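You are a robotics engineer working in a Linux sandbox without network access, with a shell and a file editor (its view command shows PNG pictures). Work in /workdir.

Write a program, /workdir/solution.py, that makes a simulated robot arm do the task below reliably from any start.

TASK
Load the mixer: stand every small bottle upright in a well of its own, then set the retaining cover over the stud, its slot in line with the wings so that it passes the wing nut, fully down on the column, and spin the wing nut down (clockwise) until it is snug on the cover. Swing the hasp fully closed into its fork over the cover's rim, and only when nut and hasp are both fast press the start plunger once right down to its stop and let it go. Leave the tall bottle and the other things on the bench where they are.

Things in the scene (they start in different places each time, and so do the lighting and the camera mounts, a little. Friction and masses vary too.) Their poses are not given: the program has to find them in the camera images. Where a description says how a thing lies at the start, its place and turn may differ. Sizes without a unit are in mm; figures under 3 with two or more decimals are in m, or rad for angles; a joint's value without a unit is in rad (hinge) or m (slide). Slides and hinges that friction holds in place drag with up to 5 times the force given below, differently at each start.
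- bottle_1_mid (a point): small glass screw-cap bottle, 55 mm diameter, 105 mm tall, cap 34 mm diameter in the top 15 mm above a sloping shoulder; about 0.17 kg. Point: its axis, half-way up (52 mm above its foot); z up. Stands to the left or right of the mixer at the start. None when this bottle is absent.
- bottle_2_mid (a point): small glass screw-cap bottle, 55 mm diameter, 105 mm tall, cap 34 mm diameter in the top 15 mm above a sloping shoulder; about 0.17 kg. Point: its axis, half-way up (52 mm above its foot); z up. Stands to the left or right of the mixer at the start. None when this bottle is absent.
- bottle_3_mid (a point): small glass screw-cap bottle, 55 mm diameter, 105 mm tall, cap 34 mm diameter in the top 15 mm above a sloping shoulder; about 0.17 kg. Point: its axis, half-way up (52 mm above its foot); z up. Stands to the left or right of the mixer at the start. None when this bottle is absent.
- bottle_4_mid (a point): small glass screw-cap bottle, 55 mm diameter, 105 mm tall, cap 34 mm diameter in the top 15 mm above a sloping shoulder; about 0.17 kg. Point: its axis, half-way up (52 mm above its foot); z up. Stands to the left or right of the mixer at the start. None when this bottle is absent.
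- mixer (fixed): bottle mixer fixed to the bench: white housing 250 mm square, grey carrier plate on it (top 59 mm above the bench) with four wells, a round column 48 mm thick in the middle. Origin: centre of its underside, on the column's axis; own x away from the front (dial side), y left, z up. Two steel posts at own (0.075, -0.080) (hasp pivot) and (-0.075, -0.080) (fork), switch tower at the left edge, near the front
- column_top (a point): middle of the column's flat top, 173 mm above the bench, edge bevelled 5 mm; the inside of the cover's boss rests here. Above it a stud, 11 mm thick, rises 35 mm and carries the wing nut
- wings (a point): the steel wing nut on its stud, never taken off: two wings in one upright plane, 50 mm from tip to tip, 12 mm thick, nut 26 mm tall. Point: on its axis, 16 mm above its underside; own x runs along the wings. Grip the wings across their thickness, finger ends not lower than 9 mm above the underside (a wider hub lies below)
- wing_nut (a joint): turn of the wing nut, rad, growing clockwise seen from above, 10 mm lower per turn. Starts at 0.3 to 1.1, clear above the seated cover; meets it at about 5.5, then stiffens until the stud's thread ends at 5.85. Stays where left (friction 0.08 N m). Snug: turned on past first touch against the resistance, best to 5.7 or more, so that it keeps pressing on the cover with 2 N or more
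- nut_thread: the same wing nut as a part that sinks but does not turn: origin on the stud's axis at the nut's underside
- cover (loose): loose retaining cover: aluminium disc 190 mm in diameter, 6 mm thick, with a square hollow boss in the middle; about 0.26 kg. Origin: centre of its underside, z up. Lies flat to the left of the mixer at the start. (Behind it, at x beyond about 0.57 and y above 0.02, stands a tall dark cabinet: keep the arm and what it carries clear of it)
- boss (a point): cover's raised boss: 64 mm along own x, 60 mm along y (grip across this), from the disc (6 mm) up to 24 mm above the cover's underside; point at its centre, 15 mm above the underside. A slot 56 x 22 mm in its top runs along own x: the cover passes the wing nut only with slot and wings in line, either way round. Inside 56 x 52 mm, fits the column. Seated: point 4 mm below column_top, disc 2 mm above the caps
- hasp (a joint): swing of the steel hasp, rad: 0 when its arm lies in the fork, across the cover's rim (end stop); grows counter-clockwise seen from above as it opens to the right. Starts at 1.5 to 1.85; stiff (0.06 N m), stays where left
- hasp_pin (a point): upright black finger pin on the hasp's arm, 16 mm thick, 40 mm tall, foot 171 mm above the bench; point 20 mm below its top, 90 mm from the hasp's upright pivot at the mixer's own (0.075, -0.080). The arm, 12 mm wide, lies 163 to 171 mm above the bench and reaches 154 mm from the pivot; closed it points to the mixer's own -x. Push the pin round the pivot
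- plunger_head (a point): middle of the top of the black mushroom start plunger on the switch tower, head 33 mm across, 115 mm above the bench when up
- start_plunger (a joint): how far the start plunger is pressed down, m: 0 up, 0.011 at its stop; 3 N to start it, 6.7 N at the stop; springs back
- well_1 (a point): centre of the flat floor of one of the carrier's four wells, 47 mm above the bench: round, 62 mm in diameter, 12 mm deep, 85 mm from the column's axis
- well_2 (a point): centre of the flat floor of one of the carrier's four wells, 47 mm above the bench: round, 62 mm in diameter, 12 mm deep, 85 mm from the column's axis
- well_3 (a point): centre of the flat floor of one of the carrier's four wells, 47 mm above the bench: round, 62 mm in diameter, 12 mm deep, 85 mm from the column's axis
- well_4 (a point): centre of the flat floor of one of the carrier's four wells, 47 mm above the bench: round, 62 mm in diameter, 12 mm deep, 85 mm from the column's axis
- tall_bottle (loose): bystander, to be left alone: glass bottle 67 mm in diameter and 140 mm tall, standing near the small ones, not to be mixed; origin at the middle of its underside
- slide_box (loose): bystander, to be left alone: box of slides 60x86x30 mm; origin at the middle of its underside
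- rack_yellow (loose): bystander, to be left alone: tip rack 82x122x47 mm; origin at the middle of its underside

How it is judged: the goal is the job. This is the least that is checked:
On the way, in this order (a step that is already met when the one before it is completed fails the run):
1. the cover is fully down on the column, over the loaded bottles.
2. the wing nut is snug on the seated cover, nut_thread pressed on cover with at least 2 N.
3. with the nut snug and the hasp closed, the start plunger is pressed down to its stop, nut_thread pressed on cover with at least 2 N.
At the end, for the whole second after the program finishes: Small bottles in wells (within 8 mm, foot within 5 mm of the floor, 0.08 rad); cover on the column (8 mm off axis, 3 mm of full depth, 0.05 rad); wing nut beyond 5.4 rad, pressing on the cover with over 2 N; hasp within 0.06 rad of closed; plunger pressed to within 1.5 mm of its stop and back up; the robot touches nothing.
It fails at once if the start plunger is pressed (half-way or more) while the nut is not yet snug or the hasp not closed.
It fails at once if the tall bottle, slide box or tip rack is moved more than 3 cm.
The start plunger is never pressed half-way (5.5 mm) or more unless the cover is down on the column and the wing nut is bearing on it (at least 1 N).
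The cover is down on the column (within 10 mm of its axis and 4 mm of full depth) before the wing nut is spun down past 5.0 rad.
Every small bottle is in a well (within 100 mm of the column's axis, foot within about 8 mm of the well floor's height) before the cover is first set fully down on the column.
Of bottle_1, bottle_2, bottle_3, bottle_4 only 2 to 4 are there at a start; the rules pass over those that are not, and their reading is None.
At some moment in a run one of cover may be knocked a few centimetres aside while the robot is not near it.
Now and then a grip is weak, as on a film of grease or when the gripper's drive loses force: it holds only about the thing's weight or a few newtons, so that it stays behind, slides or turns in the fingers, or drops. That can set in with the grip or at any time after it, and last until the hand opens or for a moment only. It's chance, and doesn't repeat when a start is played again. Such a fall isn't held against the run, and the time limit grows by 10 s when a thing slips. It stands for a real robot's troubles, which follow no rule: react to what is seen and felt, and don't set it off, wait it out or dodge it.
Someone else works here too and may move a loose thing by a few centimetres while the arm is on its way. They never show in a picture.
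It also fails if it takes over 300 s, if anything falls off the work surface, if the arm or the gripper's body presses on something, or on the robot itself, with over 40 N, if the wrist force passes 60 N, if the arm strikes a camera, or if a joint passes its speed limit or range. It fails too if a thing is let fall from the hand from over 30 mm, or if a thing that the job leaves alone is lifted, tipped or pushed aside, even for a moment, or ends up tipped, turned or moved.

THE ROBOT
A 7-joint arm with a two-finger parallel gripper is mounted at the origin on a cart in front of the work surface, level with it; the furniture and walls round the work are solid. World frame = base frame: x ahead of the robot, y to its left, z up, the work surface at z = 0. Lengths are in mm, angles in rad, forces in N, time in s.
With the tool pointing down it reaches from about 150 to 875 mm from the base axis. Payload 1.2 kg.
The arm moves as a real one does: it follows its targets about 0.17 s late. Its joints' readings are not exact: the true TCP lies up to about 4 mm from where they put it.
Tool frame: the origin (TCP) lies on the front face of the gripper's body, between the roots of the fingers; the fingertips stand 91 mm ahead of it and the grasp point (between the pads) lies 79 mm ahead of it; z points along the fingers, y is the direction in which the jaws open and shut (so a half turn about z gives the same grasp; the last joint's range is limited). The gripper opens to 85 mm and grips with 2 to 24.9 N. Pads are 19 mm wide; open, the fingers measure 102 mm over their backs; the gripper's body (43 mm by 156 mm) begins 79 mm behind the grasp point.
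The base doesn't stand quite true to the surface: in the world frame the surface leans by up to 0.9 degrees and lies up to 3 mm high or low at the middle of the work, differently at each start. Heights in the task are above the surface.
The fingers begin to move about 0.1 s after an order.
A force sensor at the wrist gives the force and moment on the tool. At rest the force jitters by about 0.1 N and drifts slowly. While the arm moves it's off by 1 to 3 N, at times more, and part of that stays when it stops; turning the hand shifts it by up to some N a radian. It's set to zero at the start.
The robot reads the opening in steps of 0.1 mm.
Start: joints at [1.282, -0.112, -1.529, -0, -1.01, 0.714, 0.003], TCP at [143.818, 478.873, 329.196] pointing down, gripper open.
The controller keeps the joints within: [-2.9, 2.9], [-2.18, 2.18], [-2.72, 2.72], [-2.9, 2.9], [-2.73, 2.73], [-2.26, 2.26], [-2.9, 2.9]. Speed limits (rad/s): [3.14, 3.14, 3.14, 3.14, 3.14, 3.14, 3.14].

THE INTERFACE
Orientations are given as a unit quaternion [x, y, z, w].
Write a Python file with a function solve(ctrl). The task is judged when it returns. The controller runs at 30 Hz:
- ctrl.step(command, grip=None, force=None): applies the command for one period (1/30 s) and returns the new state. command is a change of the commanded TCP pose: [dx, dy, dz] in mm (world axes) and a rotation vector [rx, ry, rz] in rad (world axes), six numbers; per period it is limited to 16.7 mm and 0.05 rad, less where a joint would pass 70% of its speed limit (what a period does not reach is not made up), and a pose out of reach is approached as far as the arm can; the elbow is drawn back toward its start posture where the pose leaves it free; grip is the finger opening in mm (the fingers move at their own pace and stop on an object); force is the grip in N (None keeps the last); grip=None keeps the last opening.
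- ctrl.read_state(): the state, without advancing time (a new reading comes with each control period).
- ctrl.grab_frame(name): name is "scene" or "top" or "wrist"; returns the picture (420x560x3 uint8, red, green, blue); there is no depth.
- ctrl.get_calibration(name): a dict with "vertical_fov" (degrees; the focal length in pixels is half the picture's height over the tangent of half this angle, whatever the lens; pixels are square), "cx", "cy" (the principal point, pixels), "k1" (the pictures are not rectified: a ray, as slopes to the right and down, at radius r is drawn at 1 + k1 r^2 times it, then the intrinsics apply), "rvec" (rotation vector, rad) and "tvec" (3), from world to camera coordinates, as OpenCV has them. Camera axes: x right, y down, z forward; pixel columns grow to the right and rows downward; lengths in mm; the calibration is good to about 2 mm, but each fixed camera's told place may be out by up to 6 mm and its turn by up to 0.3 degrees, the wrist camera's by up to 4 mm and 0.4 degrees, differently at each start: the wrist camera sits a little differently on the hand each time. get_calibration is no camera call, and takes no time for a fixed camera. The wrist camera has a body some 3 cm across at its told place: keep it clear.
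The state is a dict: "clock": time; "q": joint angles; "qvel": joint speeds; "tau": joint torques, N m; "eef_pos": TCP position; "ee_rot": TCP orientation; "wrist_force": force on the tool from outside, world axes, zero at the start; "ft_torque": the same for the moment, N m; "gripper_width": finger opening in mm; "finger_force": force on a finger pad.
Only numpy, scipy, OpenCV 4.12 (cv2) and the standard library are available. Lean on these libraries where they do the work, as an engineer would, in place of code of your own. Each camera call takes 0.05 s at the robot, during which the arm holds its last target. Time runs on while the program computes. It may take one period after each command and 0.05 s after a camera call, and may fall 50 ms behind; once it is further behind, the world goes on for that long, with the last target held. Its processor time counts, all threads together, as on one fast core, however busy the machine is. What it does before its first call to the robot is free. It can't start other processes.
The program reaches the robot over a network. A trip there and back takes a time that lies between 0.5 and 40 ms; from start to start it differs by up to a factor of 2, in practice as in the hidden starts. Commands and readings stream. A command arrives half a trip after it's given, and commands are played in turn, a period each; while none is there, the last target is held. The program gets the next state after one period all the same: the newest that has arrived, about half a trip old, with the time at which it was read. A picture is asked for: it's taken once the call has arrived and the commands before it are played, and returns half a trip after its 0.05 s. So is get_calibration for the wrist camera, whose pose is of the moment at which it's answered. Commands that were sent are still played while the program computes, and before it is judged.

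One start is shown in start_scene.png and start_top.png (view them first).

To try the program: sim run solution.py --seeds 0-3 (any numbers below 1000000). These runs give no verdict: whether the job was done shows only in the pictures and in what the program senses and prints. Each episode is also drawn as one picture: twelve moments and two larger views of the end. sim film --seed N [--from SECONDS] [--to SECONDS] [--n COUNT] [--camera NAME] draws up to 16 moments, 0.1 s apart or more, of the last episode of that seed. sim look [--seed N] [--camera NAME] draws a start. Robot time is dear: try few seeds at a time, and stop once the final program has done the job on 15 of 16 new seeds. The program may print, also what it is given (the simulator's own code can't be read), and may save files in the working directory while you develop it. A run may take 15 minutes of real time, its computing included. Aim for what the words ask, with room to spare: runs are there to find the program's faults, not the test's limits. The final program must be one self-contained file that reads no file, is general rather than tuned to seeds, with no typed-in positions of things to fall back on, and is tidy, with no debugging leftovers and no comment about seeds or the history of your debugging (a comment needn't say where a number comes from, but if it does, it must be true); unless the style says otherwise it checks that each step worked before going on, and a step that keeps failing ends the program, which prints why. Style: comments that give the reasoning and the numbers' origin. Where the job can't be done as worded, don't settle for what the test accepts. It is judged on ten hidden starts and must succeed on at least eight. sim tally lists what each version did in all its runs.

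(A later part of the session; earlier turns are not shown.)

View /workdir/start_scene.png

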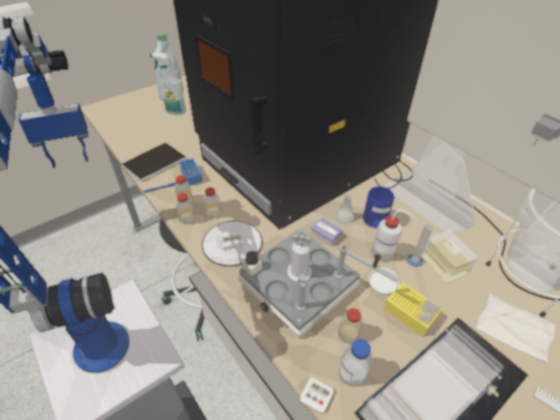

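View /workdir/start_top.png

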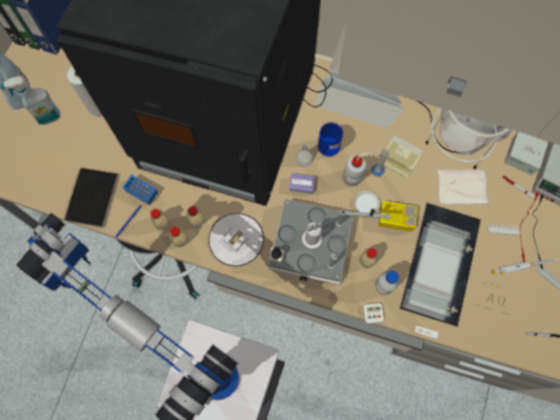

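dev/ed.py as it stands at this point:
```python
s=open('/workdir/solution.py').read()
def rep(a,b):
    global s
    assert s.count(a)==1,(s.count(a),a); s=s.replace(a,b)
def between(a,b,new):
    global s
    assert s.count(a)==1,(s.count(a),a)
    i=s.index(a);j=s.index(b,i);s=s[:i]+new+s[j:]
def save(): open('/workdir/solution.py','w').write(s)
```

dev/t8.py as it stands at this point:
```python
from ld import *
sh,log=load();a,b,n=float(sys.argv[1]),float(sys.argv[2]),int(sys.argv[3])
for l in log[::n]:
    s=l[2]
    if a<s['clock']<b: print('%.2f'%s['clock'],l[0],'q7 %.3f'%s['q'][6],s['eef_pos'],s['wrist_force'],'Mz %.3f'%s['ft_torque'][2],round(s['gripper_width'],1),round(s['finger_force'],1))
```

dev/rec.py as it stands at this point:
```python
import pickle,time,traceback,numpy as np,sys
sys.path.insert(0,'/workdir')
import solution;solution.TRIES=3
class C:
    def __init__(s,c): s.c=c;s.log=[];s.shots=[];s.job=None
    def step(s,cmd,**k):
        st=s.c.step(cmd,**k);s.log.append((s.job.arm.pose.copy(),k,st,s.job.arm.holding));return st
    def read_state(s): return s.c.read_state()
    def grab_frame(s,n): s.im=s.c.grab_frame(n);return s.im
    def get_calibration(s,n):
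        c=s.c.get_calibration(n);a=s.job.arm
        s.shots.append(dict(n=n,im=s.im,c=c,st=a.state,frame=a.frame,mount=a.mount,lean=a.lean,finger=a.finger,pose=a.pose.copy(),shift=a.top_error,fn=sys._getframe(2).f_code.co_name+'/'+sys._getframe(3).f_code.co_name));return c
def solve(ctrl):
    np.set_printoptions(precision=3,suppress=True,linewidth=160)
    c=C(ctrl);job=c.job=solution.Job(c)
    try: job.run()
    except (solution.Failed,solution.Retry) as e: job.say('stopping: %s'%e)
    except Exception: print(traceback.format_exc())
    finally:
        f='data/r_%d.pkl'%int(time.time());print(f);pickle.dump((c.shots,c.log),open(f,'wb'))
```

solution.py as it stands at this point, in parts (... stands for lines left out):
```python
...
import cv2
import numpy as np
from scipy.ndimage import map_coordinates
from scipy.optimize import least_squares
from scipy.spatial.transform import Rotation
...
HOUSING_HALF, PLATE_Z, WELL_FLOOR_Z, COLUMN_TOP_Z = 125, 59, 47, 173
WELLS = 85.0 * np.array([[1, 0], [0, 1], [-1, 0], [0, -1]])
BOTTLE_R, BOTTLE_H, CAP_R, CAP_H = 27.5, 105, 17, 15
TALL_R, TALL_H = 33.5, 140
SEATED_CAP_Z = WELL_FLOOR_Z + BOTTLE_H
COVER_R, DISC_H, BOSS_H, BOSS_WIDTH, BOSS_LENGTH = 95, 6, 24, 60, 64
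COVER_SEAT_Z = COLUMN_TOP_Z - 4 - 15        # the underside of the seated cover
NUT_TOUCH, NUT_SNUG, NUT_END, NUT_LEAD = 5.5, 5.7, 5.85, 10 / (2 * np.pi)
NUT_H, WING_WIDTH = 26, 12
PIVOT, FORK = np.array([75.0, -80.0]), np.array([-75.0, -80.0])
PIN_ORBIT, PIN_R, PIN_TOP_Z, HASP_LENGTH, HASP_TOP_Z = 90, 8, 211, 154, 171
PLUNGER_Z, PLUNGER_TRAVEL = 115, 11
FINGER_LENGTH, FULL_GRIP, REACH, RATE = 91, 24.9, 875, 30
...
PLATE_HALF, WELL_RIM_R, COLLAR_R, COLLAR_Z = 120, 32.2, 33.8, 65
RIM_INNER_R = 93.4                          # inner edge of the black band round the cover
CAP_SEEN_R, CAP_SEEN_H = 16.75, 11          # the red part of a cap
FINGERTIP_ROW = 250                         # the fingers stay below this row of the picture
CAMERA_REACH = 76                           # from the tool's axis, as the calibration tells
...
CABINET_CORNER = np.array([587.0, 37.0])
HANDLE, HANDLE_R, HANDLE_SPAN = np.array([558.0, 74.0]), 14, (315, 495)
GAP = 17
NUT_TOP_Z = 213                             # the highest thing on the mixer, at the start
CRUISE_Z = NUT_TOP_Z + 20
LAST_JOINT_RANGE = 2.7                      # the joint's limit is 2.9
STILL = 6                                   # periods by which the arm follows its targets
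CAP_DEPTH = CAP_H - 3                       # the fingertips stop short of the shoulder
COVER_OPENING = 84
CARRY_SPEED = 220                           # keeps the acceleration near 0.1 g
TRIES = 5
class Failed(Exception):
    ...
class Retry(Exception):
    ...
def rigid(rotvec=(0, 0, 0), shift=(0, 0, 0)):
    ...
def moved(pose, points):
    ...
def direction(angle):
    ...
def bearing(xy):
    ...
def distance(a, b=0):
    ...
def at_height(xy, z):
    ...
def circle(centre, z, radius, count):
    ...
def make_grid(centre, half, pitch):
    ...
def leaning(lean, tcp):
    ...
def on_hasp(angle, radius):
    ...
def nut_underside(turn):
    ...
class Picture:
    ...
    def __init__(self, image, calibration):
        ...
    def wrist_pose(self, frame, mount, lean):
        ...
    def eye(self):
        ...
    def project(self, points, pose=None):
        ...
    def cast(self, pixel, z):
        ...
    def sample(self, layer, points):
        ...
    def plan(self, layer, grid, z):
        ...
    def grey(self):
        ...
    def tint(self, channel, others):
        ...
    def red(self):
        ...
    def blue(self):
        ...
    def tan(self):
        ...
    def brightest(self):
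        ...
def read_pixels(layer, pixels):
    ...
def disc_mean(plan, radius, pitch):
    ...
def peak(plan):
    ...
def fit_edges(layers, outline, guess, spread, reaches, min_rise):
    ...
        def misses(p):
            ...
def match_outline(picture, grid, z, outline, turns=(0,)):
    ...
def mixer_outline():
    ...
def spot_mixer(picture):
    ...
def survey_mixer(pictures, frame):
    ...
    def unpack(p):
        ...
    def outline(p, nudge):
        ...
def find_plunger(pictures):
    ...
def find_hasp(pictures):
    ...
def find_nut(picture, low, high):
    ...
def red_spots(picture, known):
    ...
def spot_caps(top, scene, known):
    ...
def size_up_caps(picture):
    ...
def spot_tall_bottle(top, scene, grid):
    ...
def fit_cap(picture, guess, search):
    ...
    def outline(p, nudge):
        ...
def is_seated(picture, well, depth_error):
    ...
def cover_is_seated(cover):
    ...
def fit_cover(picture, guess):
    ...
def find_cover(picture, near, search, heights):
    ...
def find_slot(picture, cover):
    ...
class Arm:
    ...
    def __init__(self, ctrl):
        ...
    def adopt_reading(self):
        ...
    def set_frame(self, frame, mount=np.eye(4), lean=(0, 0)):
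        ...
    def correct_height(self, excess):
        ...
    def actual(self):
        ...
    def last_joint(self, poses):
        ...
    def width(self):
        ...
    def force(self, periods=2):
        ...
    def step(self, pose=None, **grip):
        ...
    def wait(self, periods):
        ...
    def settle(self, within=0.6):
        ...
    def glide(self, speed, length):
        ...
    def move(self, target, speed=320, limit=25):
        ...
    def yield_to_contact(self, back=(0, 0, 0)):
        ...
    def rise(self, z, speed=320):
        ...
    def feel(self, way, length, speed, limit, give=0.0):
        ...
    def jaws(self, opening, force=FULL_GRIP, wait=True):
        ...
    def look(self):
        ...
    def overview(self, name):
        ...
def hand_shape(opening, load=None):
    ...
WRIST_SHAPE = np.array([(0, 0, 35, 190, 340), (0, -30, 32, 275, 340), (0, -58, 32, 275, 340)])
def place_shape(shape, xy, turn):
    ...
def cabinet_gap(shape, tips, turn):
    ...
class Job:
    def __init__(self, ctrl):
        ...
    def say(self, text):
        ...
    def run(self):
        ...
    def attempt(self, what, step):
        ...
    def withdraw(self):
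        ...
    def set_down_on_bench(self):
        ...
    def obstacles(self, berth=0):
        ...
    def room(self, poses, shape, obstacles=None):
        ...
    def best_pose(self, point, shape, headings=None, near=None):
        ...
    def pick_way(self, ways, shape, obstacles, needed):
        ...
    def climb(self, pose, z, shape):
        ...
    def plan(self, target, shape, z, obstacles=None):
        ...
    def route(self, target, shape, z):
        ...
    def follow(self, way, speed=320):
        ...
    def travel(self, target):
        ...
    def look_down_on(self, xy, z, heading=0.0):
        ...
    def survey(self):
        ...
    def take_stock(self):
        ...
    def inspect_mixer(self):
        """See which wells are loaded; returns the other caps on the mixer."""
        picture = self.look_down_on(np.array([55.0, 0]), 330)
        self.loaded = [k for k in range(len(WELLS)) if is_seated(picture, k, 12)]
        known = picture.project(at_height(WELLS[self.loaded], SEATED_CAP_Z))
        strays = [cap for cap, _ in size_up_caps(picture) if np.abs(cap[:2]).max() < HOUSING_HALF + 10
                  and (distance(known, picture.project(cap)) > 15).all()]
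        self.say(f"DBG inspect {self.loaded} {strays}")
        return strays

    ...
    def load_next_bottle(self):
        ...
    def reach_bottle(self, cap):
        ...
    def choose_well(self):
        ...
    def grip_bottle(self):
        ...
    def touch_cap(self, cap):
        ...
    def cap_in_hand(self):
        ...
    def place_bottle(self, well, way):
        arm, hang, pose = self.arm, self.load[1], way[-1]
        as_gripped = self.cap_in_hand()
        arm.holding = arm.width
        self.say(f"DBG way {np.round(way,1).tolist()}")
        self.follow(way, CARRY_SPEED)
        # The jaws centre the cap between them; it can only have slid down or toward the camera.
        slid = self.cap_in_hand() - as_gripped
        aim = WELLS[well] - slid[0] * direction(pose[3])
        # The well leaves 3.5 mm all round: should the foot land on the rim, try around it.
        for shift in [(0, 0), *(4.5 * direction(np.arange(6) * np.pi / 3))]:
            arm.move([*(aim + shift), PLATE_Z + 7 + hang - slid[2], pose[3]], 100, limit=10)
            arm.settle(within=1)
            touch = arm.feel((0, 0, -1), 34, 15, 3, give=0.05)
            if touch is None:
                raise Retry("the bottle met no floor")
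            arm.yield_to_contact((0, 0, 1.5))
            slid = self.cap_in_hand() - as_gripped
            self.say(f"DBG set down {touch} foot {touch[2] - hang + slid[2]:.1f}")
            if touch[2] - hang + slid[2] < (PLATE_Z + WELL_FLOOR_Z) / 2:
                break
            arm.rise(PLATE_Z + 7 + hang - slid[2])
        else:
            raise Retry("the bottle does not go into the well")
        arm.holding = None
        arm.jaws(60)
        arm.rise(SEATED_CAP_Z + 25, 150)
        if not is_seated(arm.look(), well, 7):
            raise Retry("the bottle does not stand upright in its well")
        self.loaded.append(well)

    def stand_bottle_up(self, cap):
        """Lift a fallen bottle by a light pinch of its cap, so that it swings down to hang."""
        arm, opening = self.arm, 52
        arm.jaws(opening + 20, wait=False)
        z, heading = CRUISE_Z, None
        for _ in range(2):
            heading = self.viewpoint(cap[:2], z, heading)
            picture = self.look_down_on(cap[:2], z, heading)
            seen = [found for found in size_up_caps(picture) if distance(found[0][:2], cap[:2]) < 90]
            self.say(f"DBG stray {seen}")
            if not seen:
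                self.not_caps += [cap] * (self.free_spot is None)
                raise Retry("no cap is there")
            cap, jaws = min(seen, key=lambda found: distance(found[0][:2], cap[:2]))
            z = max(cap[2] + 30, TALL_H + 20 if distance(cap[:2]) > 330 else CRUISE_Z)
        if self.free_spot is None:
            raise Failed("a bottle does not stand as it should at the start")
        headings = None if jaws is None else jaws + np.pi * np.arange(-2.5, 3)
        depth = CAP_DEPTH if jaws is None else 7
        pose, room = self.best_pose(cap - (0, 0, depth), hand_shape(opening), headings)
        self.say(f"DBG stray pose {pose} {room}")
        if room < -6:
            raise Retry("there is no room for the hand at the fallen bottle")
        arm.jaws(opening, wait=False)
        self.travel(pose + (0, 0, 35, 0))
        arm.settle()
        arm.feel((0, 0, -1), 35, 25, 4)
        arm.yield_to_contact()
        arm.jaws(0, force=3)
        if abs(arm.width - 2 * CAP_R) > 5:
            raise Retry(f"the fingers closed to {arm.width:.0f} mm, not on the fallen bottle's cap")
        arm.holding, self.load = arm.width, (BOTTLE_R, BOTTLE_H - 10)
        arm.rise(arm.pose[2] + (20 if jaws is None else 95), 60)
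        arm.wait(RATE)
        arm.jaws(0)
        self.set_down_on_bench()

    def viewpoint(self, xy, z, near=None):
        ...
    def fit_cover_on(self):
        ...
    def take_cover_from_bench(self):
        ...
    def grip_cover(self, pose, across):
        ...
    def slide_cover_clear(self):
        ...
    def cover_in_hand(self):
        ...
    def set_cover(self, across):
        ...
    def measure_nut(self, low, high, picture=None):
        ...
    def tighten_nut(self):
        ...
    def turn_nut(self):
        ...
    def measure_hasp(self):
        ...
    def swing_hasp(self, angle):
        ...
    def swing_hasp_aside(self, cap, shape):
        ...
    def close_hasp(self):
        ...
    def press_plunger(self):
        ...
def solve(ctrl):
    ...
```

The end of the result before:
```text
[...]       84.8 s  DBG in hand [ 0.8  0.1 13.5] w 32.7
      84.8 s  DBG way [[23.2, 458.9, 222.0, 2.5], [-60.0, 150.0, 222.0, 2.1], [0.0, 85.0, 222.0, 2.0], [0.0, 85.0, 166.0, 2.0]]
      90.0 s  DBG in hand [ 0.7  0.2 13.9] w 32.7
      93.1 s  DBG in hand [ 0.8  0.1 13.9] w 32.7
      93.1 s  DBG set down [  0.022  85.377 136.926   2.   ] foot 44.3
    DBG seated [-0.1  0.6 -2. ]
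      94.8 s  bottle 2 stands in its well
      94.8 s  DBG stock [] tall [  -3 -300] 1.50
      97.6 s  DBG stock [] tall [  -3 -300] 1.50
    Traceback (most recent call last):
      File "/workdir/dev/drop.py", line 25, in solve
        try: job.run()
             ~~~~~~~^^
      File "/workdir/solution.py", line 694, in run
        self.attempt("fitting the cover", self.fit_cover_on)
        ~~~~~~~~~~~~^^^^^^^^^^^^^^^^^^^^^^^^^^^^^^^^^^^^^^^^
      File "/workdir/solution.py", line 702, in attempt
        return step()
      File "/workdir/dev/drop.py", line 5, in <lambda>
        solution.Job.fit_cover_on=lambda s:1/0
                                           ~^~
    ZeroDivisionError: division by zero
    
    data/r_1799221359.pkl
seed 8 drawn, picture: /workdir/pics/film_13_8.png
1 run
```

```bash
cd /workdir/dev; python3 - <<'E'
from ed import *
rep("is_seated(picture, k, 12)","is_seated(picture, k, 25)")
rep("is_seated(arm.look(), well, 7)","is_seated(arm.look(), well, 8)")
save()
s=open('drop.py').read()
i=s.index("        j.did=1");j=s.index("\n",i)
s=s[:i]+"        j.did=1;a.jaws(0,force=3);p=a.pose.copy();a.move(p+(*(62*solution.direction(p[3])),-12,0),50);a.jaws(60);a.rise(200);a.wait(45);raise solution.Retry('HOOK toppled')"+s[j:]
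s=s.replace("class C:","""ts=solution.Job.take_stock
def left(j):
    ts(j);j.waiting=[c for c in j.waiting if c[1]>0]
solution.Job.take_stock=left
class C:""")
open('drop.py','w').write(s)
E
cd ..; sim run dev/drop.py --seeds 8
```

```text
seed 8: ran (99.45 s, 1.39 s of it while the program computed)
  peaks (forces smoothed over 0.04 s; joint_speed as a share of its limit): {'wrist_N': 12.08, 'joint_speed': 0.42}; upsets: ['bottle_1 was moved 16 mm at 23.5 s', 'cover knocked at 29.2 s']
  printed:
       0.0 s  DBG stock [[-93.0, -222.0, 113.0], [5.0, 426.0, 103.0]] tall [   3 -303] 1.41
    DBG pin 23.995792 222.44739
      16.6 s  1 bottles; mixer at [ 518. -128.    3.], hasp at 1.63
      16.6 s  DBG share 0.68 rough [ 517. -123.] rot [-0.003  0.003  0.072] lean [0.004 0.005] mount [-0.1  1.4 -0.4] plunger [-83 101] nut (np.float64(0.9999999999999999), np.float32(0.80724335))
      16.6 s  DBG stock [[-98.0, -221.0, 117.0], [8.0, 424.0, 107.0]] tall [  -3 -300] 1.50
      22.3 s  DBG cap [ 11.647 431.16   99.15 ] hand [  7.6 423.8 233.    2.4] room 27
      24.4 s  DBG cap [ 20.379 444.401 103.277] hand [ 11.6 431.2 124.2   2.5] room 26
      27.4 s  DBG cap [ 20.533 444.359 103.117] hand [ 20.4 444.4 128.3   2.5] room 17
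      30.0 s  DBG touch - seen 1.7
      37.8 s  loading a bottle: HOOK toppled
      43.8 s  DBG inspect [] []
      43.8 s  DBG stock [[-98.0, -221.0, 117.0], [-52.0, 560.0, 41.0]] tall [  -3 -300] 1.50
      48.0 s  DBG cap None hand [-52.2 560.5 233.    0. ] room 63
      49.2 s  DBG stray [(array([-48.231, 571.238,  41.42 ]), np.float64(-2.125213505957344))]
      51.0 s  DBG stray [(array([-48.02 , 572.006,  37.934]), np.float64(-2.1235956791111246))]
      51.0 s  DBG stray pose [-48.02  572.006  30.934  -0.553] 68.20807301487946
      58.0 s  loading a bottle: it slipped out of the fingers
      63.5 s  DBG inspect [] []
      63.5 s  DBG stock [[-98.0, -221.0, 117.0], [-77.0, 571.0, 35.0]] tall [  -3 -300] 1.50
      67.7 s  DBG cap None hand [-77.1 570.7 233.    0. ] room 89
      69.0 s  DBG stray [(array([-75.57 , 578.945,  40.201]), np.float64(-2.0267165508177385))]
      70.7 s  DBG stray [(array([-75.347, 579.669,  38.365]), np.float64(-2.032508436647138))]
      70.7 s  DBG stray pose [-75.347 579.669  31.365  -0.462] 93.09372993848069
      76.3 s  loading a bottle: the fingers closed to 29 mm, not on the fallen bottle's cap
      81.9 s  DBG inspect [] []
      81.9 s  DBG stock [[-98.0, -221.0, 117.0], [-95.0, 545.0, 105.0]] tall [  -3 -300] 1.50
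      86.0 s  DBG cap None hand [-94.7 545.2 233.    0. ] room 104
      87.3 s  DBG stray [(array([-75.573, 578.127,  39.798]), np.float64(-2.002899611603154))]
      89.1 s  DBG stray [(array([-75.333, 579.326,  33.839]), np.float64(-2.0030498495323377))]
      89.1 s  DBG stray pose [-75.333 579.326  26.839  -0.432] 92.24811946529326
      96.5 s  loading a bottle: it slipped out of the fingers
      98.1 s  stopping: loading a bottle failed 4 times; last: it slipped out of the fingers
    data/r_1799221497.pkl
seed 8 drawn, picture: /workdir/pics/film_14_8.png
1 run
```

```bash
cd /workdir; python3 dev/t8.py 53.5 58.2 4;python3 dev/t8.py 92.5 96.7 5; sim film --seed 8 --from 50.5 --to 59 --n 12 --camera wrist
```

```bash
cd /workdir; sleep 5; cp $(ls -t pics/part* | head -1) pics/z.png; ls -t pics | head -3
```

View /workdir/pics/z.png

```text
53.51 [-48.02  572.006  66.285  -0.553] q7 1.284 [428.793 442.042 180.151] [-0.744  3.297  0.65 ] Mz 0.018 52.0 0.0
53.64 [-48.02  572.006  65.934  -0.553] q7 1.284 [428.84  441.271 165.475] [-1.054  3.11  -0.332] Mz 0.020 52.0 0.0
53.77 [-48.02  572.006  65.934  -0.553] q7 1.284 [429.38  441.172 162.381] [ 0.097  2.009 -0.34 ] Mz 0.024 52.0 0.0
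53.91 [-48.02  572.006  65.934  -0.553] q7 1.284 [429.737 440.701 161.716] [-0.428  2.096 -0.112] Mz 0.016 52.0 0.0
54.04 [-48.02  572.006  65.934  -0.553] q7 1.284 [429.871 440.35  161.259] [-0.349  2.394 -0.157] Mz 0.016 52.0 0.0
54.17 [-48.02  572.006  65.934  -0.553] q7 1.284 [429.919 440.177 160.927] [-0.076  2.229  0.199] Mz 0.020 52.0 0.0
54.31 [-48.02  572.006  65.934  -0.553] q7 1.284 [429.93  440.13  160.741] [-0.068  2.535  0.179] Mz 0.023 52.0 0.0
54.44 [-48.02  572.006  62.601  -0.553] q7 1.284 [429.974 440.167 160.401] [0.045 3.017 0.221] Mz 0.025 52.0 0.0
54.58 [-48.02  572.006  59.268  -0.553] q7 1.284 [429.716 439.916 157.902] [-0.46   2.426 -0.542] Mz 0.021 52.0 0.0
54.71 [-48.02  572.006  55.934  -0.553] q7 1.284 [429.622 439.813 154.616] [ 0.118  2.707 -0.529] Mz 0.022 52.0 0.0
54.84 [-48.02  572.006  52.601  -0.553] q7 1.284 [429.644 439.836 151.341] [-0.568  3.211  0.018] Mz 0.018 52.0 0.0
54.98 [-48.02  572.006  49.268  -0.553] q7 1.284 [429.664 439.859 148.054] [ 0.173  3.179 -0.093] Mz 0.021 52.0 0.0
55.11 [-48.02  572.006  45.934  -0.553] q7 1.284 [429.666 439.865 144.753] [0.617 2.204 0.059] Mz 0.026 52.0 0.0
55.24 [-48.02  572.006  42.601  -0.553] q7 1.284 [429.694 439.838 141.439] [-0.028  3.013 -0.333] Mz 0.018 52.0 0.0
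55.38 [-48.02  572.006  39.268  -0.553] q7 1.284 [429.684 439.837 138.112] [-0.218  2.482  0.9  ] Mz 0.013 52.0 0.0
55.51 [-48.02  572.006  35.934  -0.553] q7 1.284 [429.673 439.835 134.786] [-0.215  2.892 -0.635] Mz 0.021 52.0 0.0
55.64 [-48.02  572.006  32.601  -0.553] q7 1.284 [429.664 439.827 131.448] [0.245 2.133 0.424] Mz 0.021 52.0 0.0
55.77 [-48.02  572.006  30.934  -0.553] q7 1.284 [429.654 439.811 128.118] [0.584 3.092 0.028] Mz 0.016 52.0 0.0
55.91 [-48.02  572.006  30.934  -0.553] q7 1.284 [429.56  439.729 125.967] [-0.295  2.931 -0.105] Mz 0.019 52.0 0.0
56.04 [-48.125 571.897  31.423  -0.553] q7 1.284 [429.643 439.808 125.695] [0.187 2.512 0.173] Mz 0.017 52.0 0.0
56.17 [-48.151 571.87   31.545  -0.553] q7 1.284 [429.657 439.834 125.697] [0.227 2.607 0.115] Mz 0.019 52.0 0.0
56.31 [-48.151 571.87   31.545  -0.553] q7 1.284 [429.657 439.825 125.702] [0.001 2.537 0.065] Mz 0.028 52.0 0.0
56.44 [-48.151 571.87   31.545  -0.553] q7 1.284 [429.661 439.823 125.698] [-0.055  2.51   0.171] Mz 0.024 49.2 0.0
56.58 [-48.151 571.87   31.545  -0.553] q7 1.284 [429.558 439.722 125.654] [-0.001  2.607 -0.101] Mz 0.021 33.7 0.0
56.71 [-48.151 571.87   31.545  -0.553] q7 1.283 [429.534 439.685 125.604] [ 0.276  2.796 -0.353] Mz 0.027 29.4 2.5
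56.84 [-48.151 571.87   32.05   -0.553] q7 1.283 [429.514 439.654 125.608] [ 0.354  2.467 -0.538] Mz 0.027 29.4 2.5
56.98 [-48.151 571.87   35.509  -0.553] q7 1.280 [429.42  439.541 125.591] [ 0.457  2.755 -0.809] Mz 0.018 29.4 2.5
57.11 [-48.151 571.87   42.442  -0.553] q7 1.280 [428.451 438.524 126.234] [ 0.26   2.291 -0.53 ] Mz 0.029 28.9 2.4
57.24 [-48.151 571.87   50.347  -0.553] q7 1.282 [427.751 437.743 131.393] [ 0.694  2.251 -1.984] Mz 0.022 28.5 2.4
57.38 [-48.151 571.87   58.264  -0.553] q7 1.289 [429.045 438.619 140.978] [ 0.942  2.218 -1.481] Mz 0.021 28.0 2.6
57.51 [-48.151 571.87   66.181  -0.553] q7 1.287 [429.982 438.772 150.092] [ 0.436  1.494 -1.626] Mz 0.023 27.9 2.6
57.64 [-48.151 571.87   74.097  -0.553] q7 1.285 [430.746 438.463 158.489] [ 0.483  2.08  -0.961] Mz 0.028 27.6 2.6
57.77 [-48.151 571.87   82.014  -0.553] q7 1.284 [431.512 437.873 166.529] [0.208 3.372 0.189] Mz 0.020 27.4 2.5
57.91 [-48.151 571.87   89.931  -0.553] q7 1.279 [430.811 438.698 174.512] [ 0.344  1.884 -0.415] Mz 0.016 23.7 0.8
58.04 [-48.151 571.87   91.91   -0.553] q7 1.282 [429.296 440.666 182.803] [-0.382  2.181 -0.639] Mz 0.016 1.8 0.0
58.17 [-48.151 571.87   91.91   -0.553] q7 1.283 [427.382 442.52  186.339] [-0.635  3.45   0.033] Mz 0.019 11.2 0.0
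92.56 [-75.333 579.326  56.005  -0.432] q7 1.203 [402.027 445.301 154.638] [0.751 3.182 0.068] Mz 0.029 52.0 0.0
92.72 [-75.333 579.326  51.839  -0.432] q7 1.203 [401.92  445.186 150.623] [-0.34   1.951 -0.466] Mz 0.014 52.0 0.0
92.89 [-75.333 579.326  47.672  -0.432] q7 1.203 [401.918 445.18  146.494] [ 0.189  2.121 -0.253] Mz 0.031 52.0 0.0
93.06 [-75.333 579.326  43.505  -0.432] q7 1.203 [401.918 445.187 142.372] [-0.11   1.977  0.558] Mz 0.013 52.0 0.0
93.22 [-75.333 579.326  39.339  -0.432] q7 1.203 [401.91  445.182 138.231] [-0.436  2.485 -0.149] Mz 0.019 52.0 0.0
93.39 [-75.333 579.326  35.172  -0.432] q7 1.203 [401.9   445.175 134.078] [-0.031  2.141  0.396] Mz 0.017 52.0 0.0
93.56 [-75.333 579.326  31.005  -0.432] q7 1.203 [401.921 445.138 129.919] [-0.249  2.315 -0.055] Mz 0.028 52.0 0.0
93.72 [-75.333 579.326  26.839  -0.432] q7 1.203 [401.894 445.136 125.745] [-1.144  2.576  0.141] Mz 0.021 52.0 0.0
93.89 [-75.333 579.326  26.839  -0.432] q7 1.203 [401.815 445.029 122.22 ] [0.139 2.425 0.282] Mz 0.020 52.0 0.0
94.06 [-75.414 579.197  27.326  -0.432] q7 1.203 [401.892 445.124 121.666] [-0.106  2.365  0.051] Mz 0.025 52.0 0.0
94.22 [-75.434 579.165  27.447  -0.432] q7 1.203 [401.896 445.135 121.668] [-0.177  2.402  0.025] Mz 0.021 52.0 0.0
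94.39 [-75.434 579.165  27.447  -0.432] q7 1.203 [401.895 445.126 121.661] [-0.104  2.316  0.107] Mz 0.022 52.0 0.0
94.56 [-75.434 579.165  27.447  -0.432] q7 1.203 [401.861 445.089 121.644] [-0.08   2.424  0.147] Mz 0.021 37.9 0.0
94.72 [-75.434 579.165  27.447  -0.432] q7 1.200 [401.818 445.045 121.611] [-0.017  2.558 -0.174] Mz 0.022 32.5 2.8
94.89 [-75.434 579.165  28.442  -0.432] q7 1.199 [401.796 444.992 121.603] [-0.195  2.268 -0.174] Mz 0.025 32.5 2.9
95.06 [-75.434 579.165  34.587  -0.432] q7 1.200 [401.424 444.607 121.644] [ 0.865  2.804 -0.861] Mz 0.049 32.4 2.8
95.22 [-75.434 579.165  44.27   -0.432] q7 1.201 [399.906 442.857 125.512] [ 0.803  2.072 -1.607] Mz 0.029 32.4 2.7
95.39 [-75.434 579.165  54.166  -0.432] q7 1.209 [401.094 443.989 136.949] [ 0.531  2.752 -0.138] Mz 0.021 32.2 2.7
95.56 [-75.434 579.165  64.062  -0.432] q7 1.205 [401.868 444.57  148.21 ] [-0.231  2.405 -0.771] Mz 0.018 31.9 2.8
95.72 [-75.434 579.165  73.958  -0.432] q7 1.204 [402.164 444.697 158.499] [ 0.113  1.626 -1.094] Mz 0.015 31.8 2.8
95.89 [-75.434 579.165  83.854  -0.432] q7 1.202 [402.279 444.715 168.439] [-0.379  3.725 -0.97 ] Mz 0.035 31.6 2.8
96.06 [-75.434 579.165  93.749  -0.432] q7 1.199 [402.334 444.735 178.326] [ 0.416  1.761 -1.49 ] Mz 0.025 31.5 2.8
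96.22 [-75.434 579.165 103.645  -0.432] q7 1.199 [402.359 444.782 188.216] [-0.101  1.177 -1.643] Mz 0.016 31.3 2.7
96.39 [-75.434 579.165 113.475  -0.432] q7 1.200 [402.514 444.747 197.985] [ 0.521  2.65  -1.405] Mz 0.021 30.4 2.4
96.56 [-75.434 579.165 116.995  -0.432] q7 1.201 [401.953 444.382 208.261] [0.03  2.069 0.587] Mz 0.020 2.4 0.0
picture: /workdir/pics/part_2_8.png
```

```text
z.png
part_2_8.png
film_14_8.png
```

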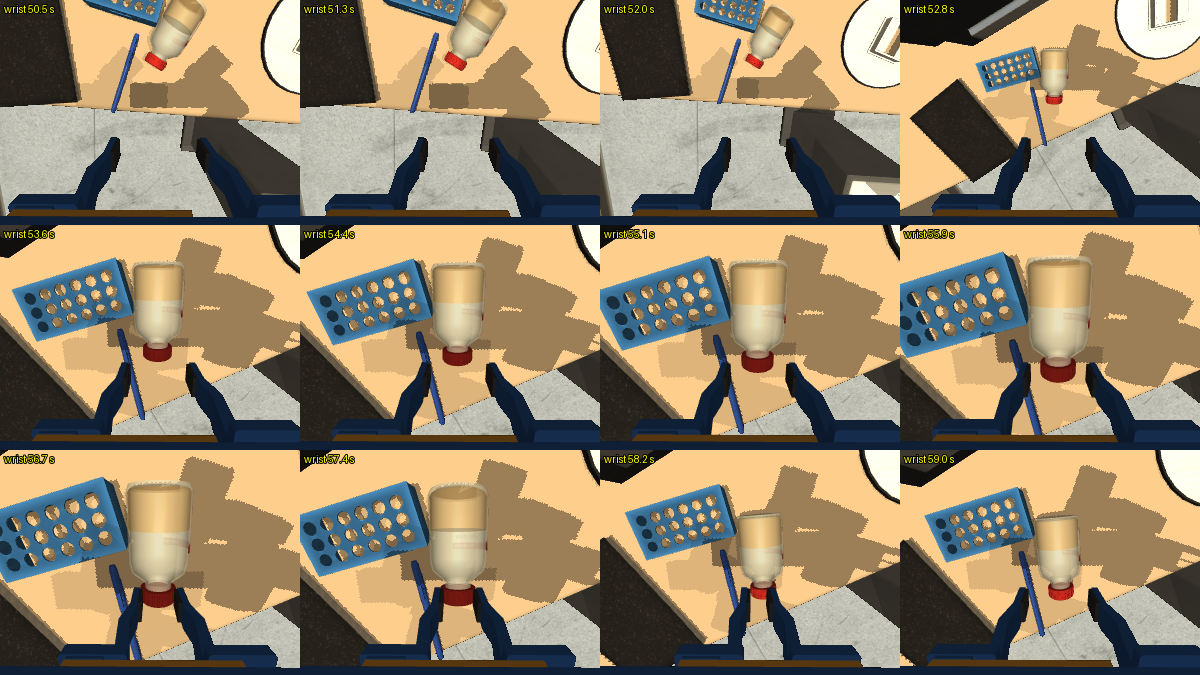

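```bash
cd /workdir/dev; python3 - <<'E'
from ed import *
rep('''        depth = CAP_DEPTH if jaws is None else 7
''','''        depth = CAP_DEPTH if jaws is None else 9
        if jaws is not None:    # the size tells the height only well enough to say what it lies on
            cap[2] = min((BOTTLE_R, PLATE_Z + BOTTLE_R), key=lambda axis: abs(axis - cap[2]))
''')
rep("arm.jaws(0, force=3)","arm.jaws(0, force=5)      # enough to carry 1.7 N, too little to stop it turning")
save()
E
cd ..; sim run dev/drop.py --seeds 8 | tail -32;  sim film --seed 8 --from 56 --to 74 --n 12 --camera scene;  cp $(ls -t pics/part* | head -1) pics/z.png
```

View /workdir/pics/z.png

```text
      16.7 s  1 bottles; mixer at [ 518. -128.    3.], hasp at 1.64
      16.7 s  DBG share 0.68 rough [ 517. -123.] rot [-0.003  0.003  0.071] lean [0.004 0.005] mount [-0.2  1.4 -0.4] plunger [-83 101] nut (np.float64(0.9999999999999999), np.float32(0.80020976))
      16.7 s  DBG stock [[-99.0, -220.0, 119.0], [7.0, 423.0, 109.0]] tall [  -3 -300] 1.49
      22.4 s  DBG cap [ 11.681 431.097  99.037] hand [  6.9 423.3 233.    2.4] room 27
      24.6 s  DBG cap [ 20.355 444.475 103.277] hand [ 11.7 431.1 124.    2.5] room 26
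      27.5 s  DBG cap [ 20.569 444.332 102.938] hand [ 20.4 444.5 128.3   2.5] room 17
      30.0 s  DBG touch - seen 2.0
      37.6 s  loading a bottle: HOOK toppled
      43.6 s  DBG inspect [] []
      43.6 s  DBG stock [[-99.0, -220.0, 119.0], [-106.0, 541.0, 35.0]] tall [  -3 -300] 1.50
      47.7 s  DBG cap None hand [-106.   541.1  233.     0. ] room 115
      49.0 s  DBG stray [(array([-102.524,  549.985,   36.443]), np.float64(-2.3199096775630466))]
      50.7 s  DBG stray [(array([-102.248,  550.465,   31.763]), np.float64(-2.338766978840441))]
      50.7 s  DBG stray pose [-102.248  550.465   18.5     -0.768] 129.716701849068
      69.5 s  loading a bottle: a fallen bottle had to be stood up first
      75.9 s  DBG inspect [] []
      75.9 s  DBG stock [[-98.0, -221.0, 117.0], [18.0, 433.0, 107.0]] tall [  -3 -300] 1.50
      81.1 s  DBG cap [ 22.566 439.852 100.37 ] hand [ 18.4 432.6 233.    2.5] room 19
      83.1 s  DBG cap [ 22.081 440.238 102.566] hand [ 22.6 439.9 125.4   2.5] room 15
      86.0 s  DBG in hand [ 0.5  0.1 13. ] w 32.4
      86.0 s  DBG way [[22.1, 440.2, 222.0, 2.5], [-60.0, 150.0, 222.0, 2.1], [0.0, 85.0, 222.0, 2.0], [0.0, 85.0, 166.0, 2.0]]
      91.2 s  DBG in hand [ 0.4  0.3 13.5] w 32.4
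      94.2 s  DBG in hand [ 0.4  0.2 13.4] w 32.4
      94.2 s  DBG set down [  0.068  85.326 137.005   2.   ] foot 44.3
    DBG seated [-0.1  0.3 -2.2]
      95.9 s  bottle 1 stands in its well
      95.9 s  DBG stock [[-99.0, -220.0, 119.0]] tall [  -3 -300] 1.49
      98.8 s  DBG stock [[-98.0, -221.0, 117.0]] tall [  -3 -300] 1.49
      98.8 s  stopping: a bottle is missing
    data/r_1799221657.pkl
seed 8 drawn, picture: /workdir/pics/film_15_8.png
1 run
picture: /workdir/pics/part_3_8.png
```

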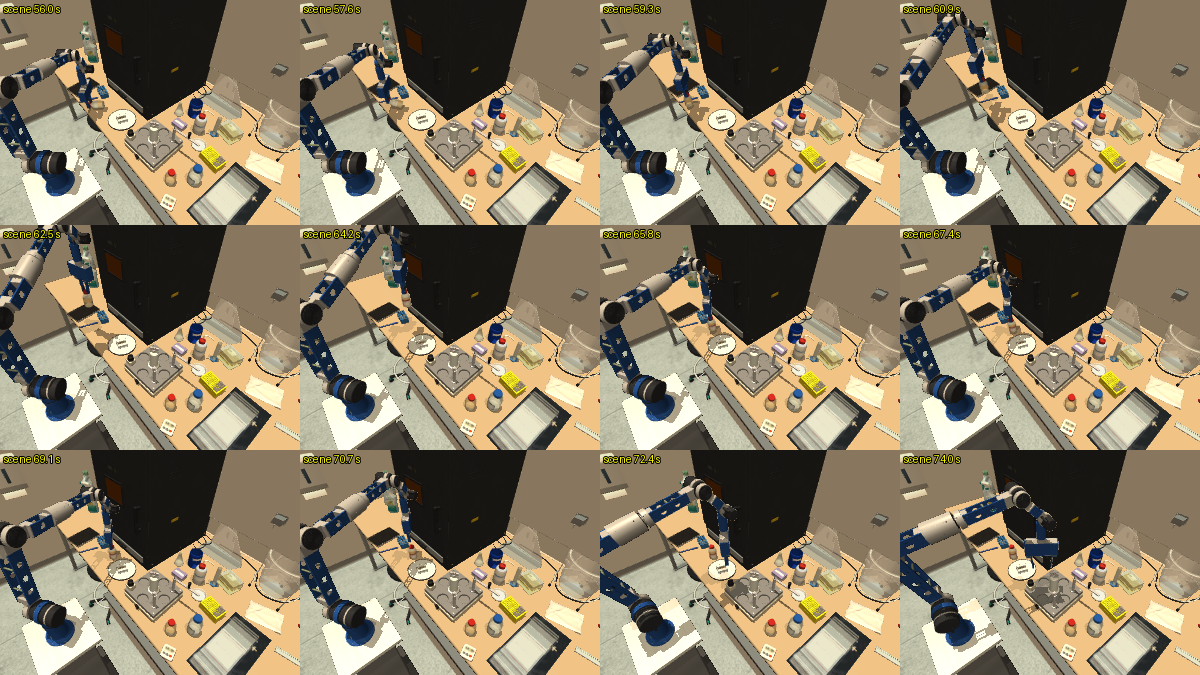

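```bash
cd /workdir/dev; python3 - <<'E'
from ed import *
between('''        if jaws is not None:    # the size''','''        pose, room = self.best_pose(cap - (0, 0, depth)''','''        # The cap's size tells its height only well enough to say what the bottle rests on.
        if jaws is not None:
            cap[2] = min((BOTTLE_R, PLATE_Z + BOTTLE_R), key=lambda axis: abs(axis - cap[2]))
        elif cap[2] > SEATED_CAP_Z - 15:
            cap[2] = np.clip(cap[2] - 4, SEATED_CAP_Z, PLATE_Z + BOTTLE_H)
''')
save()
E
cd ..; sed -i 's/;solution.TRIES=3//' dev/rec.py; sim run dev/rec.py --seeds 10-14 > dev/b1.txt; grep -v "in hand\|DBG stock\|DBG cap\|DBG cover \[" dev/b1.txt | cut -c1-220
```

```text
seed 10: ran (141.17 s, 1.9 s of it while the program computed)
  peaks (forces smoothed over 0.04 s; joint_speed as a share of its limit): {'wrist_N': 14.68, 'joint_speed': 0.49}; upsets: ['cover knocked at 58.9 s']
  printed:
    DBG pin 17.118954 177.06943
      16.8 s  3 bottles; mixer at [ 532. -151.    2.], hasp at 1.54
      16.8 s  DBG share 0.66 rough [ 529. -141.] rot [ 0.002  0.007 -0.078] lean [0.006 0.003] mount [-0.5  3.2  0.4] plunger [-83 102] nut (np.float64(0.7599999999999999), np.float32(0.6801988))
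      24.3 s  DBG touch - seen 3.7
      26.8 s  DBG way [[-43.9, -190.0, 166.0, -0.3], [0.0, -85.0, 166.0, -0.8], [0.0, -85.0, 166.0, -0.8]]
      32.6 s  DBG set down [ -0.19  -84.943 137.276  -0.8  ] foot 44.6
    DBG seated [ 0.1 -0.2 -2.1]
      34.3 s  bottle 1 stands in its well
      42.2 s  DBG way [[-166.7, 353.4, 166.0, -0.8], [-150.0, -60.0, 166.0, -0.6], [-85.0, 0.0, 166.0, -0.6], [-85.0, 0.0, 166.0, -0.6]]
      49.8 s  DBG set down [-85.475   0.32  138.955  -0.6  ] foot 46.2
    DBG seated [-0.5  0.5 -1.6]
      51.5 s  bottle 2 stands in its well
      59.8 s  DBG way [[-172.4, 561.7, 259.0, -0.6], [-120.0, 30.0, 259.0, -0.9], [0.0, 85.0, 259.0, -1.0], [0.0, 85.0, 166.0, -1.0]]
      69.2 s  DBG set down [ -0.374  85.697 138.802  -1.   ] foot 46.6
    DBG seated [ 0.1  0.9 -0.9]
      70.9 s  bottle 3 stands in its well
      74.1 s  DBG nut (np.float64(0.715), np.float32(0.67994684))
      74.1 s  DBG cover rough [-92 292] 0.77
      76.8 s  DBG slot 0.32 pose [-88.504 295.2     3.631   0.317] room 25 across 0.0
      79.3 s  DBG slot 0.31 pose [-89.266 294.617   5.173   0.312] room 25 across 0.0
      82.3 s  DBG touch - seen -0.4
      84.3 s  DBG slide [0. 0. 0. 0.] room 25 25
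      95.3 s  DBG cover down [ -0.073   0.053 160.258  -0.715] height -2.5
      99.5 s  the cover is down on the column
     104.2 s  DBG stroke from 0.71 by 4.53 w 11.2
     108.9 s  DBG stroke end 5.25 w 11.2 M [-0.053  0.04   0.112]
     113.4 s  DBG stroke from 5.25 by 0.90 w 11.4
     115.3 s  DBG stroke end 5.85 w 15.3 M [-0.067  0.001  1.123]
     118.9 s  DBG nut (np.float64(5.854999999999978), np.float32(0.7926333))
     118.9 s  the nut is at 5.85
    DBG pin 25.727196 122.54371
     129.5 s  DBG hasp stop [-15.068 -73.411 187.844   0.036]
    DBG pin 23.998775 161.13562
     132.7 s  the hasp is at 0.00
     138.7 s  DBG plunger [-83.061 102.141 104.031   0.104] [-83.058 102.147 103.978   0.104]
     139.7 s  the mixer is started
    data/r_1799221859.pkl
seed 11: ran (130.38 s, 2.07 s of it while the program computed)
  peaks (forces smoothed over 0.04 s; joint_speed as a share of its limit): {'wrist_N': 14.78, 'joint_speed': 0.49}; upsets: ['cover knocked at 32.3 s']
  printed:
    DBG pin 24.073338 194.72093
      16.6 s  2 bottles; mixer at [ 515. -141.   -1.], hasp at 1.82
      16.6 s  DBG share 0.63 rough [ 502. -141.] rot [-0.008 -0.006 -0.111] lean [0.007 0.002] mount [1.8 3.7 1.2] plunger [-85 101] nut (np.float64(0.385), np.float32(0.5879072))
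      24.8 s  DBG touch - seen 1.7
      27.4 s  DBG way [[-26.1, -271.4, 166.0, 0.0], [0.0, -85.0, 166.0, -0.8], [0.0, -85.0, 166.0, -0.8]]
      34.3 s  DBG set down [ -0.226 -84.621 138.665  -0.8  ] foot 47.3
    DBG seated [-0.4  0.3 -0.3]
      36.0 s  bottle 1 stands in its well
      45.4 s  DBG way [[-98.6, 439.5, 222.0, -0.8], [-150.0, 30.0, 222.0, -0.9], [0.0, 85.0, 222.0, -1.0], [0.0, 85.0, 166.0, -1.0]]
      54.2 s  DBG set down [ -0.009  85.346 138.04   -1.   ] foot 44.3
    DBG seated [ 0.5 -0.4 -0.6]
      55.9 s  bottle 2 stands in its well
      59.1 s  DBG nut (np.float64(0.41500000000000004), np.float32(0.6419968))
      59.1 s  DBG cover rough [-119  313] 0.81
      62.6 s  DBG slot 0.26 pose [-125.57   315.61     3.711    0.255] room 64 across 0.0
      64.9 s  DBG slot 0.26 pose [-126.216  315.051    4.991    0.259] room 65 across 0.0
      67.9 s  DBG touch - seen 0.7
      69.8 s  DBG slide [0. 0. 0. 0.] room 65 65
      80.7 s  DBG cover down [ -0.018   0.006 161.579  -0.415] height -1.0
      84.7 s  the cover is down on the column
      87.8 s  DBG stroke from 0.42 by 2.44 w 11.2
      90.7 s  DBG stroke end 2.85 w 11.2 M [-0.358  0.134  0.075]
      95.6 s  DBG stroke from 2.85 by 2.40 w 11.4
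      98.5 s  DBG stroke end 5.25 w 11.4 M [-0.354 -0.006  0.083]
     103.4 s  DBG stroke from 5.25 by 0.90 w 11.4
     105.3 s  DBG stroke end 5.85 w 15.3 M [-0.352  0.043  1.081]
     107.9 s  DBG nut (np.float64(5.824999999999979), np.float32(0.7186981))
     107.9 s  the nut is at 5.82
    DBG pin 27.291952 165.04942
     118.7 s  DBG hasp stop [-16.156 -74.269 186.986   0.036]
    DBG pin 33.00761 174.59354
     121.9 s  the hasp is at 0.03
     127.8 s  DBG plunger [-84.982 101.235 103.564   0.103] [-84.976 101.239 103.515   0.103]
     128.9 s  the mixer is started
    data/r_1799221836.pkl
seed 12: ran (165.18 s, 2.21 s of it while the program computed)
  peaks (forces smoothed over 0.04 s; joint_speed as a share of its limit): {'wrist_N': 14.3, 'joint_speed': 0.52}; upsets: ['cover knocked at 12.0 s']
  printed:
    DBG pin 19.525028 205.37582
      16.6 s  4 bottles; mixer at [ 518. -129.    6.], hasp at 1.58
      16.6 s  DBG share 0.70 rough [ 520. -120.] rot [-0.009 -0.014 -0.074] lean [0.005 0.001] mount [ 1.4 -0.7 -1.6] plunger [-84 101] nut (np.float64(0.58), np.float32(0.78881973))
      24.3 s  DBG touch - seen 0.2
      26.9 s  DBG way [[-40.7, -214.0, 166.0, 0.0], [0.0, -85.0, 166.0, -0.8], [0.0, -85.0, 166.0, -0.8]]
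      33.6 s  DBG set down [ -0.219 -84.875 137.886  -0.8  ] foot 45.4
    DBG seated [ 0.  -0.1 -0.9]
      35.2 s  bottle 1 stands in its well
      43.1 s  DBG way [[52.2, -293.2, 292.0, -1.7], [0.0, -180.0, 292.0, -2.0], [85.0, 0.0, 292.0, -2.6], [85.0, 0.0, 166.0, -2.6]]
      51.6 s  DBG set down [ 85.254   0.18  138.047  -2.6  ] foot 45.5
    DBG seated [-0.3  0.1 -1.6]
      53.2 s  bottle 2 stands in its well
      62.3 s  DBG way [[-172.1, 442.9, 222.0, -1.9], [-120.0, 240.0, 222.0, -1.9], [0.0, 85.0, 222.0, -1.9], [0.0, 85.0, 166.0, -1.9]]
      70.3 s  DBG set down [ -0.014  85.356 138.623  -1.899] foot 45.2
    DBG seated [-0.1  0.6 -2.4]
      71.9 s  bottle 3 stands in its well
      80.8 s  DBG way [[-157.7, 528.7, 259.0, -1.4], [-150.0, 120.0, 259.0, -0.8], [-85.0, 0.0, 259.0, -0.6], [-85.0, 0.0, 166.0, -0.6]]
      89.8 s  DBG set down [-85.483   0.557 138.588  -0.6  ] foot 46.7
    DBG seated [-0.5  0.6 -1.4]
      91.4 s  bottle 4 stands in its well
      94.0 s  DBG nut (np.float64(0.5499999999999999), np.float32(0.703566))
      94.0 s  DBG cover rough [-95 319] 0.82
      97.4 s  DBG slot 0.75 pose [-87.51  326.87    4.133   0.751] room 47 across 0.0
     100.1 s  DBG slot 0.75 pose [-88.555 325.718   5.263   0.75 ] room 48 across 0.0
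     103.2 s  DBG touch - seen -0.4
     105.2 s  DBG slide [0. 0. 0. 0.] room 21 21
     116.8 s  DBG cover down [ -0.119   0.082 160.589  -0.55 ] height -2.0
     120.9 s  the cover is down on the column
     124.2 s  DBG stroke from 0.55 by 2.32 w 11.4
     126.9 s  DBG stroke end 2.87 w 11.2 M [-0.018  0.012  0.084]
     131.4 s  DBG stroke from 2.87 by 2.38 w 11.4
     134.2 s  DBG stroke end 5.24 w 11.4 M [-0.006  0.041  0.068]
     138.7 s  DBG stroke from 5.24 by 0.91 w 11.4
     140.6 s  DBG stroke end 5.84 w 15.4 M [-0.395  0.088  0.98 ]
     143.2 s  DBG nut (np.float64(5.834903804571262), np.float32(0.750695))
     143.2 s  the nut is at 5.83
    DBG pin 29.579996 178.70227
     153.6 s  DBG hasp stop [-16.213 -73.004 187.114   0.036]
    DBG pin 28.752869 181.40594
     156.8 s  the hasp is at 0.00
     162.7 s  DBG plunger [-84.041 101.267 104.021   0.103] [-84.034 101.272 103.974   0.103]
     163.8 s  the mixer is started
    data/r_1799221888.pkl
seed 13: ran (145.23 s, 1.55 s of it while the program computed)
  peaks (forces smoothed over 0.04 s; joint_speed as a share of its limit): {'wrist_N': 14.55, 'joint_speed': 0.47}; upsets: ['bottle_2 was moved 32 mm at 51.5 s', 'cover knocked at 60.7 s']
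  printed:
    DBG pin 43.003365 196.10489
      16.8 s  2 bottles; mixer at [ 530. -132.    4.], hasp at 1.83
      16.8 s  DBG share 0.69 rough [ 538. -126.] rot [ 0.001  0.007 -0.056] lean [0.004 0.002] mount [ 3.   1.2 -0.7] plunger [-83 101] nut (np.float64(0.355), np.float32(0.6748129))
      25.3 s  DBG touch - seen -1.3
      28.0 s  DBG way [[-22.1, -260.3, 166.0, 0.0], [0.0, -85.0, 166.0, -0.8], [0.0, -85.0, 166.0, -0.8]]
      28.6 s  loading a bottle: it slipped out of the fingers
      32.4 s  DBG inspect [] []
      40.3 s  DBG way [[-32.3, -252.6, 166.0, 0.0], [0.0, -85.0, 166.0, -0.8], [0.0, -85.0, 166.0, -0.8]]
      46.6 s  DBG set down [ -0.646 -84.398 139.218  -0.8  ] foot 47.4
    DBG seated [-0.7  0.4 -0.2]
      48.3 s  bottle 1 stands in its well
      57.6 s  DBG way [[-148.1, 478.8, 259.0, -1.7], [-120.0, 210.0, 259.0, -1.7], [0.0, 85.0, 259.0, -1.7], [0.0, 85.0, 166.0, -1.7]]
      66.0 s  DBG set down [ -0.05   85.552 139.954  -1.7  ] foot 47.4
    DBG seated [-0.   0.9 -0.2]
      67.7 s  bottle 2 stands in its well
      71.4 s  DBG nut (np.float64(0.355), np.float32(0.7097531))
      71.4 s  DBG cover rough [-62 220] 0.51
      73.7 s  DBG slot 0.46 pose [-59.256 227.009   2.852   0.458] room 12 across 0.0
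      77.1 s  DBG slot 0.46 pose [-60.369 226.848   4.203   0.464] room 13 across 0.0
      80.0 s  DBG touch - seen 1.3
      82.0 s  DBG slide [ 0. 10.  0.  0.] room 3 9
      95.0 s  DBG cover down [ -0.122   0.129 161.646  -0.355] height -1.0
      99.0 s  the cover is down on the column
     102.1 s  DBG stroke from 0.35 by 2.53 w 11.4
     105.1 s  DBG stroke end 2.88 w 11.4 M [-0.041 -0.01   0.127]
     109.6 s  DBG stroke from 2.88 by 2.37 w 11.4
     112.4 s  DBG stroke end 5.24 w 11.4 M [ 0.233 -0.075  0.151]
     116.8 s  DBG stroke from 5.24 by 0.91 w 11.4
     118.8 s  DBG stroke end 5.85 w 15.4 M [-0.113  0.169  1.133]
     122.3 s  DBG nut (np.float64(5.807055146619373), np.float32(0.6863803))
     122.3 s  the nut is at 5.81
    DBG pin 46.02859 175.51907
     133.5 s  DBG hasp stop [-14.841 -72.812 187.808   0.037]
    DBG pin 54.479244 170.98122
     136.7 s  the hasp is at 0.00
     142.7 s  DBG plunger [-83.059 101.113 103.998   0.105] [-83.057 101.117 103.943   0.105]
     143.8 s  the mixer is started
    data/r_1799221863.pkl
seed 14: ran (93.08 s, 1.51 s of it while the program computed)
  peaks (forces smoothed over 0.04 s; joint_speed as a share of its limit): {'wrist_N': 7.08, 'joint_speed': 0.5}; upsets: ['cover knocked at 23.0 s']
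  printed:
    DBG pin 55.9066 178.70924
      16.8 s  4 bottles; mixer at [ 529. -146.    4.], hasp at 1.69
      16.8 s  DBG share 0.69 rough [ 520. -132.] rot [-0.008 -0.01   0.089] lean [0.005 0.002] mount [ 2.6  2.9 -0.1] plunger [-83 102] nut (np.float64(0.85), np.float32(0.60617363))
      24.9 s  DBG touch - seen -0.3
      27.5 s  DBG way [[-87.3, -202.5, 166.0, 0.3], [0.0, -85.0, 166.0, -0.8], [0.0, -85.0, 166.0, -0.8]]
      34.4 s  DBG set down [ -0.336 -84.563 139.115  -0.8  ] foot 46.4
    DBG seated [-0.2  0.2 -0.2]
      36.1 s  bottle 1 stands in its well
      42.7 s  DBG stray [(array([-91.821, 448.351,  82.963]), None)]
      44.5 s  DBG stray [(array([-91.496, 446.862,  94.657]), None)]
      44.5 s  DBG stray pose [-91.496 446.862  82.657  -1.   ] 24.99735439730263
      62.6 s  loading a bottle: a fallen bottle had to be stood up first
      70.1 s  DBG way [[-85.7, -201.4, 292.0, 0.3], [-85.0, 0.0, 292.0, -0.6], [-85.0, 0.0, 166.0, -0.6]]
      77.6 s  DBG set down [-85.314   0.128 139.125  -0.6  ] foot 46.9
    DBG seated [ 0.1 -0.4  0.3]
      79.3 s  bottle 2 stands in its well
      85.8 s  loading a bottle: there is no room for the hand at the bottle
      87.3 s  loading a bottle: there is no room for the hand at the bottle
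      88.7 s  loading a bottle: there is no room for the hand at the bottle
      89.9 s  loading a bottle: there is no room for the hand at the bottle
      91.2 s  loading a bottle: there is no room for the hand at the bottle
      91.7 s  stopping: loading a bottle failed 5 times; last: there is no room for the hand at the bottle
    data/r_1799221957.pkl
seed 10 drawn, picture: /workdir/pics/film_20_10.png
seed 11 drawn, picture: /workdir/pics/film_20_11.png
seed 12 drawn, picture: /workdir/pics/film_20_12.png
seed 13 drawn, picture: /workdir/pics/film_20_13.png
seed 14 drawn, picture: /workdir/pics/film_20_14.png
5 run
```

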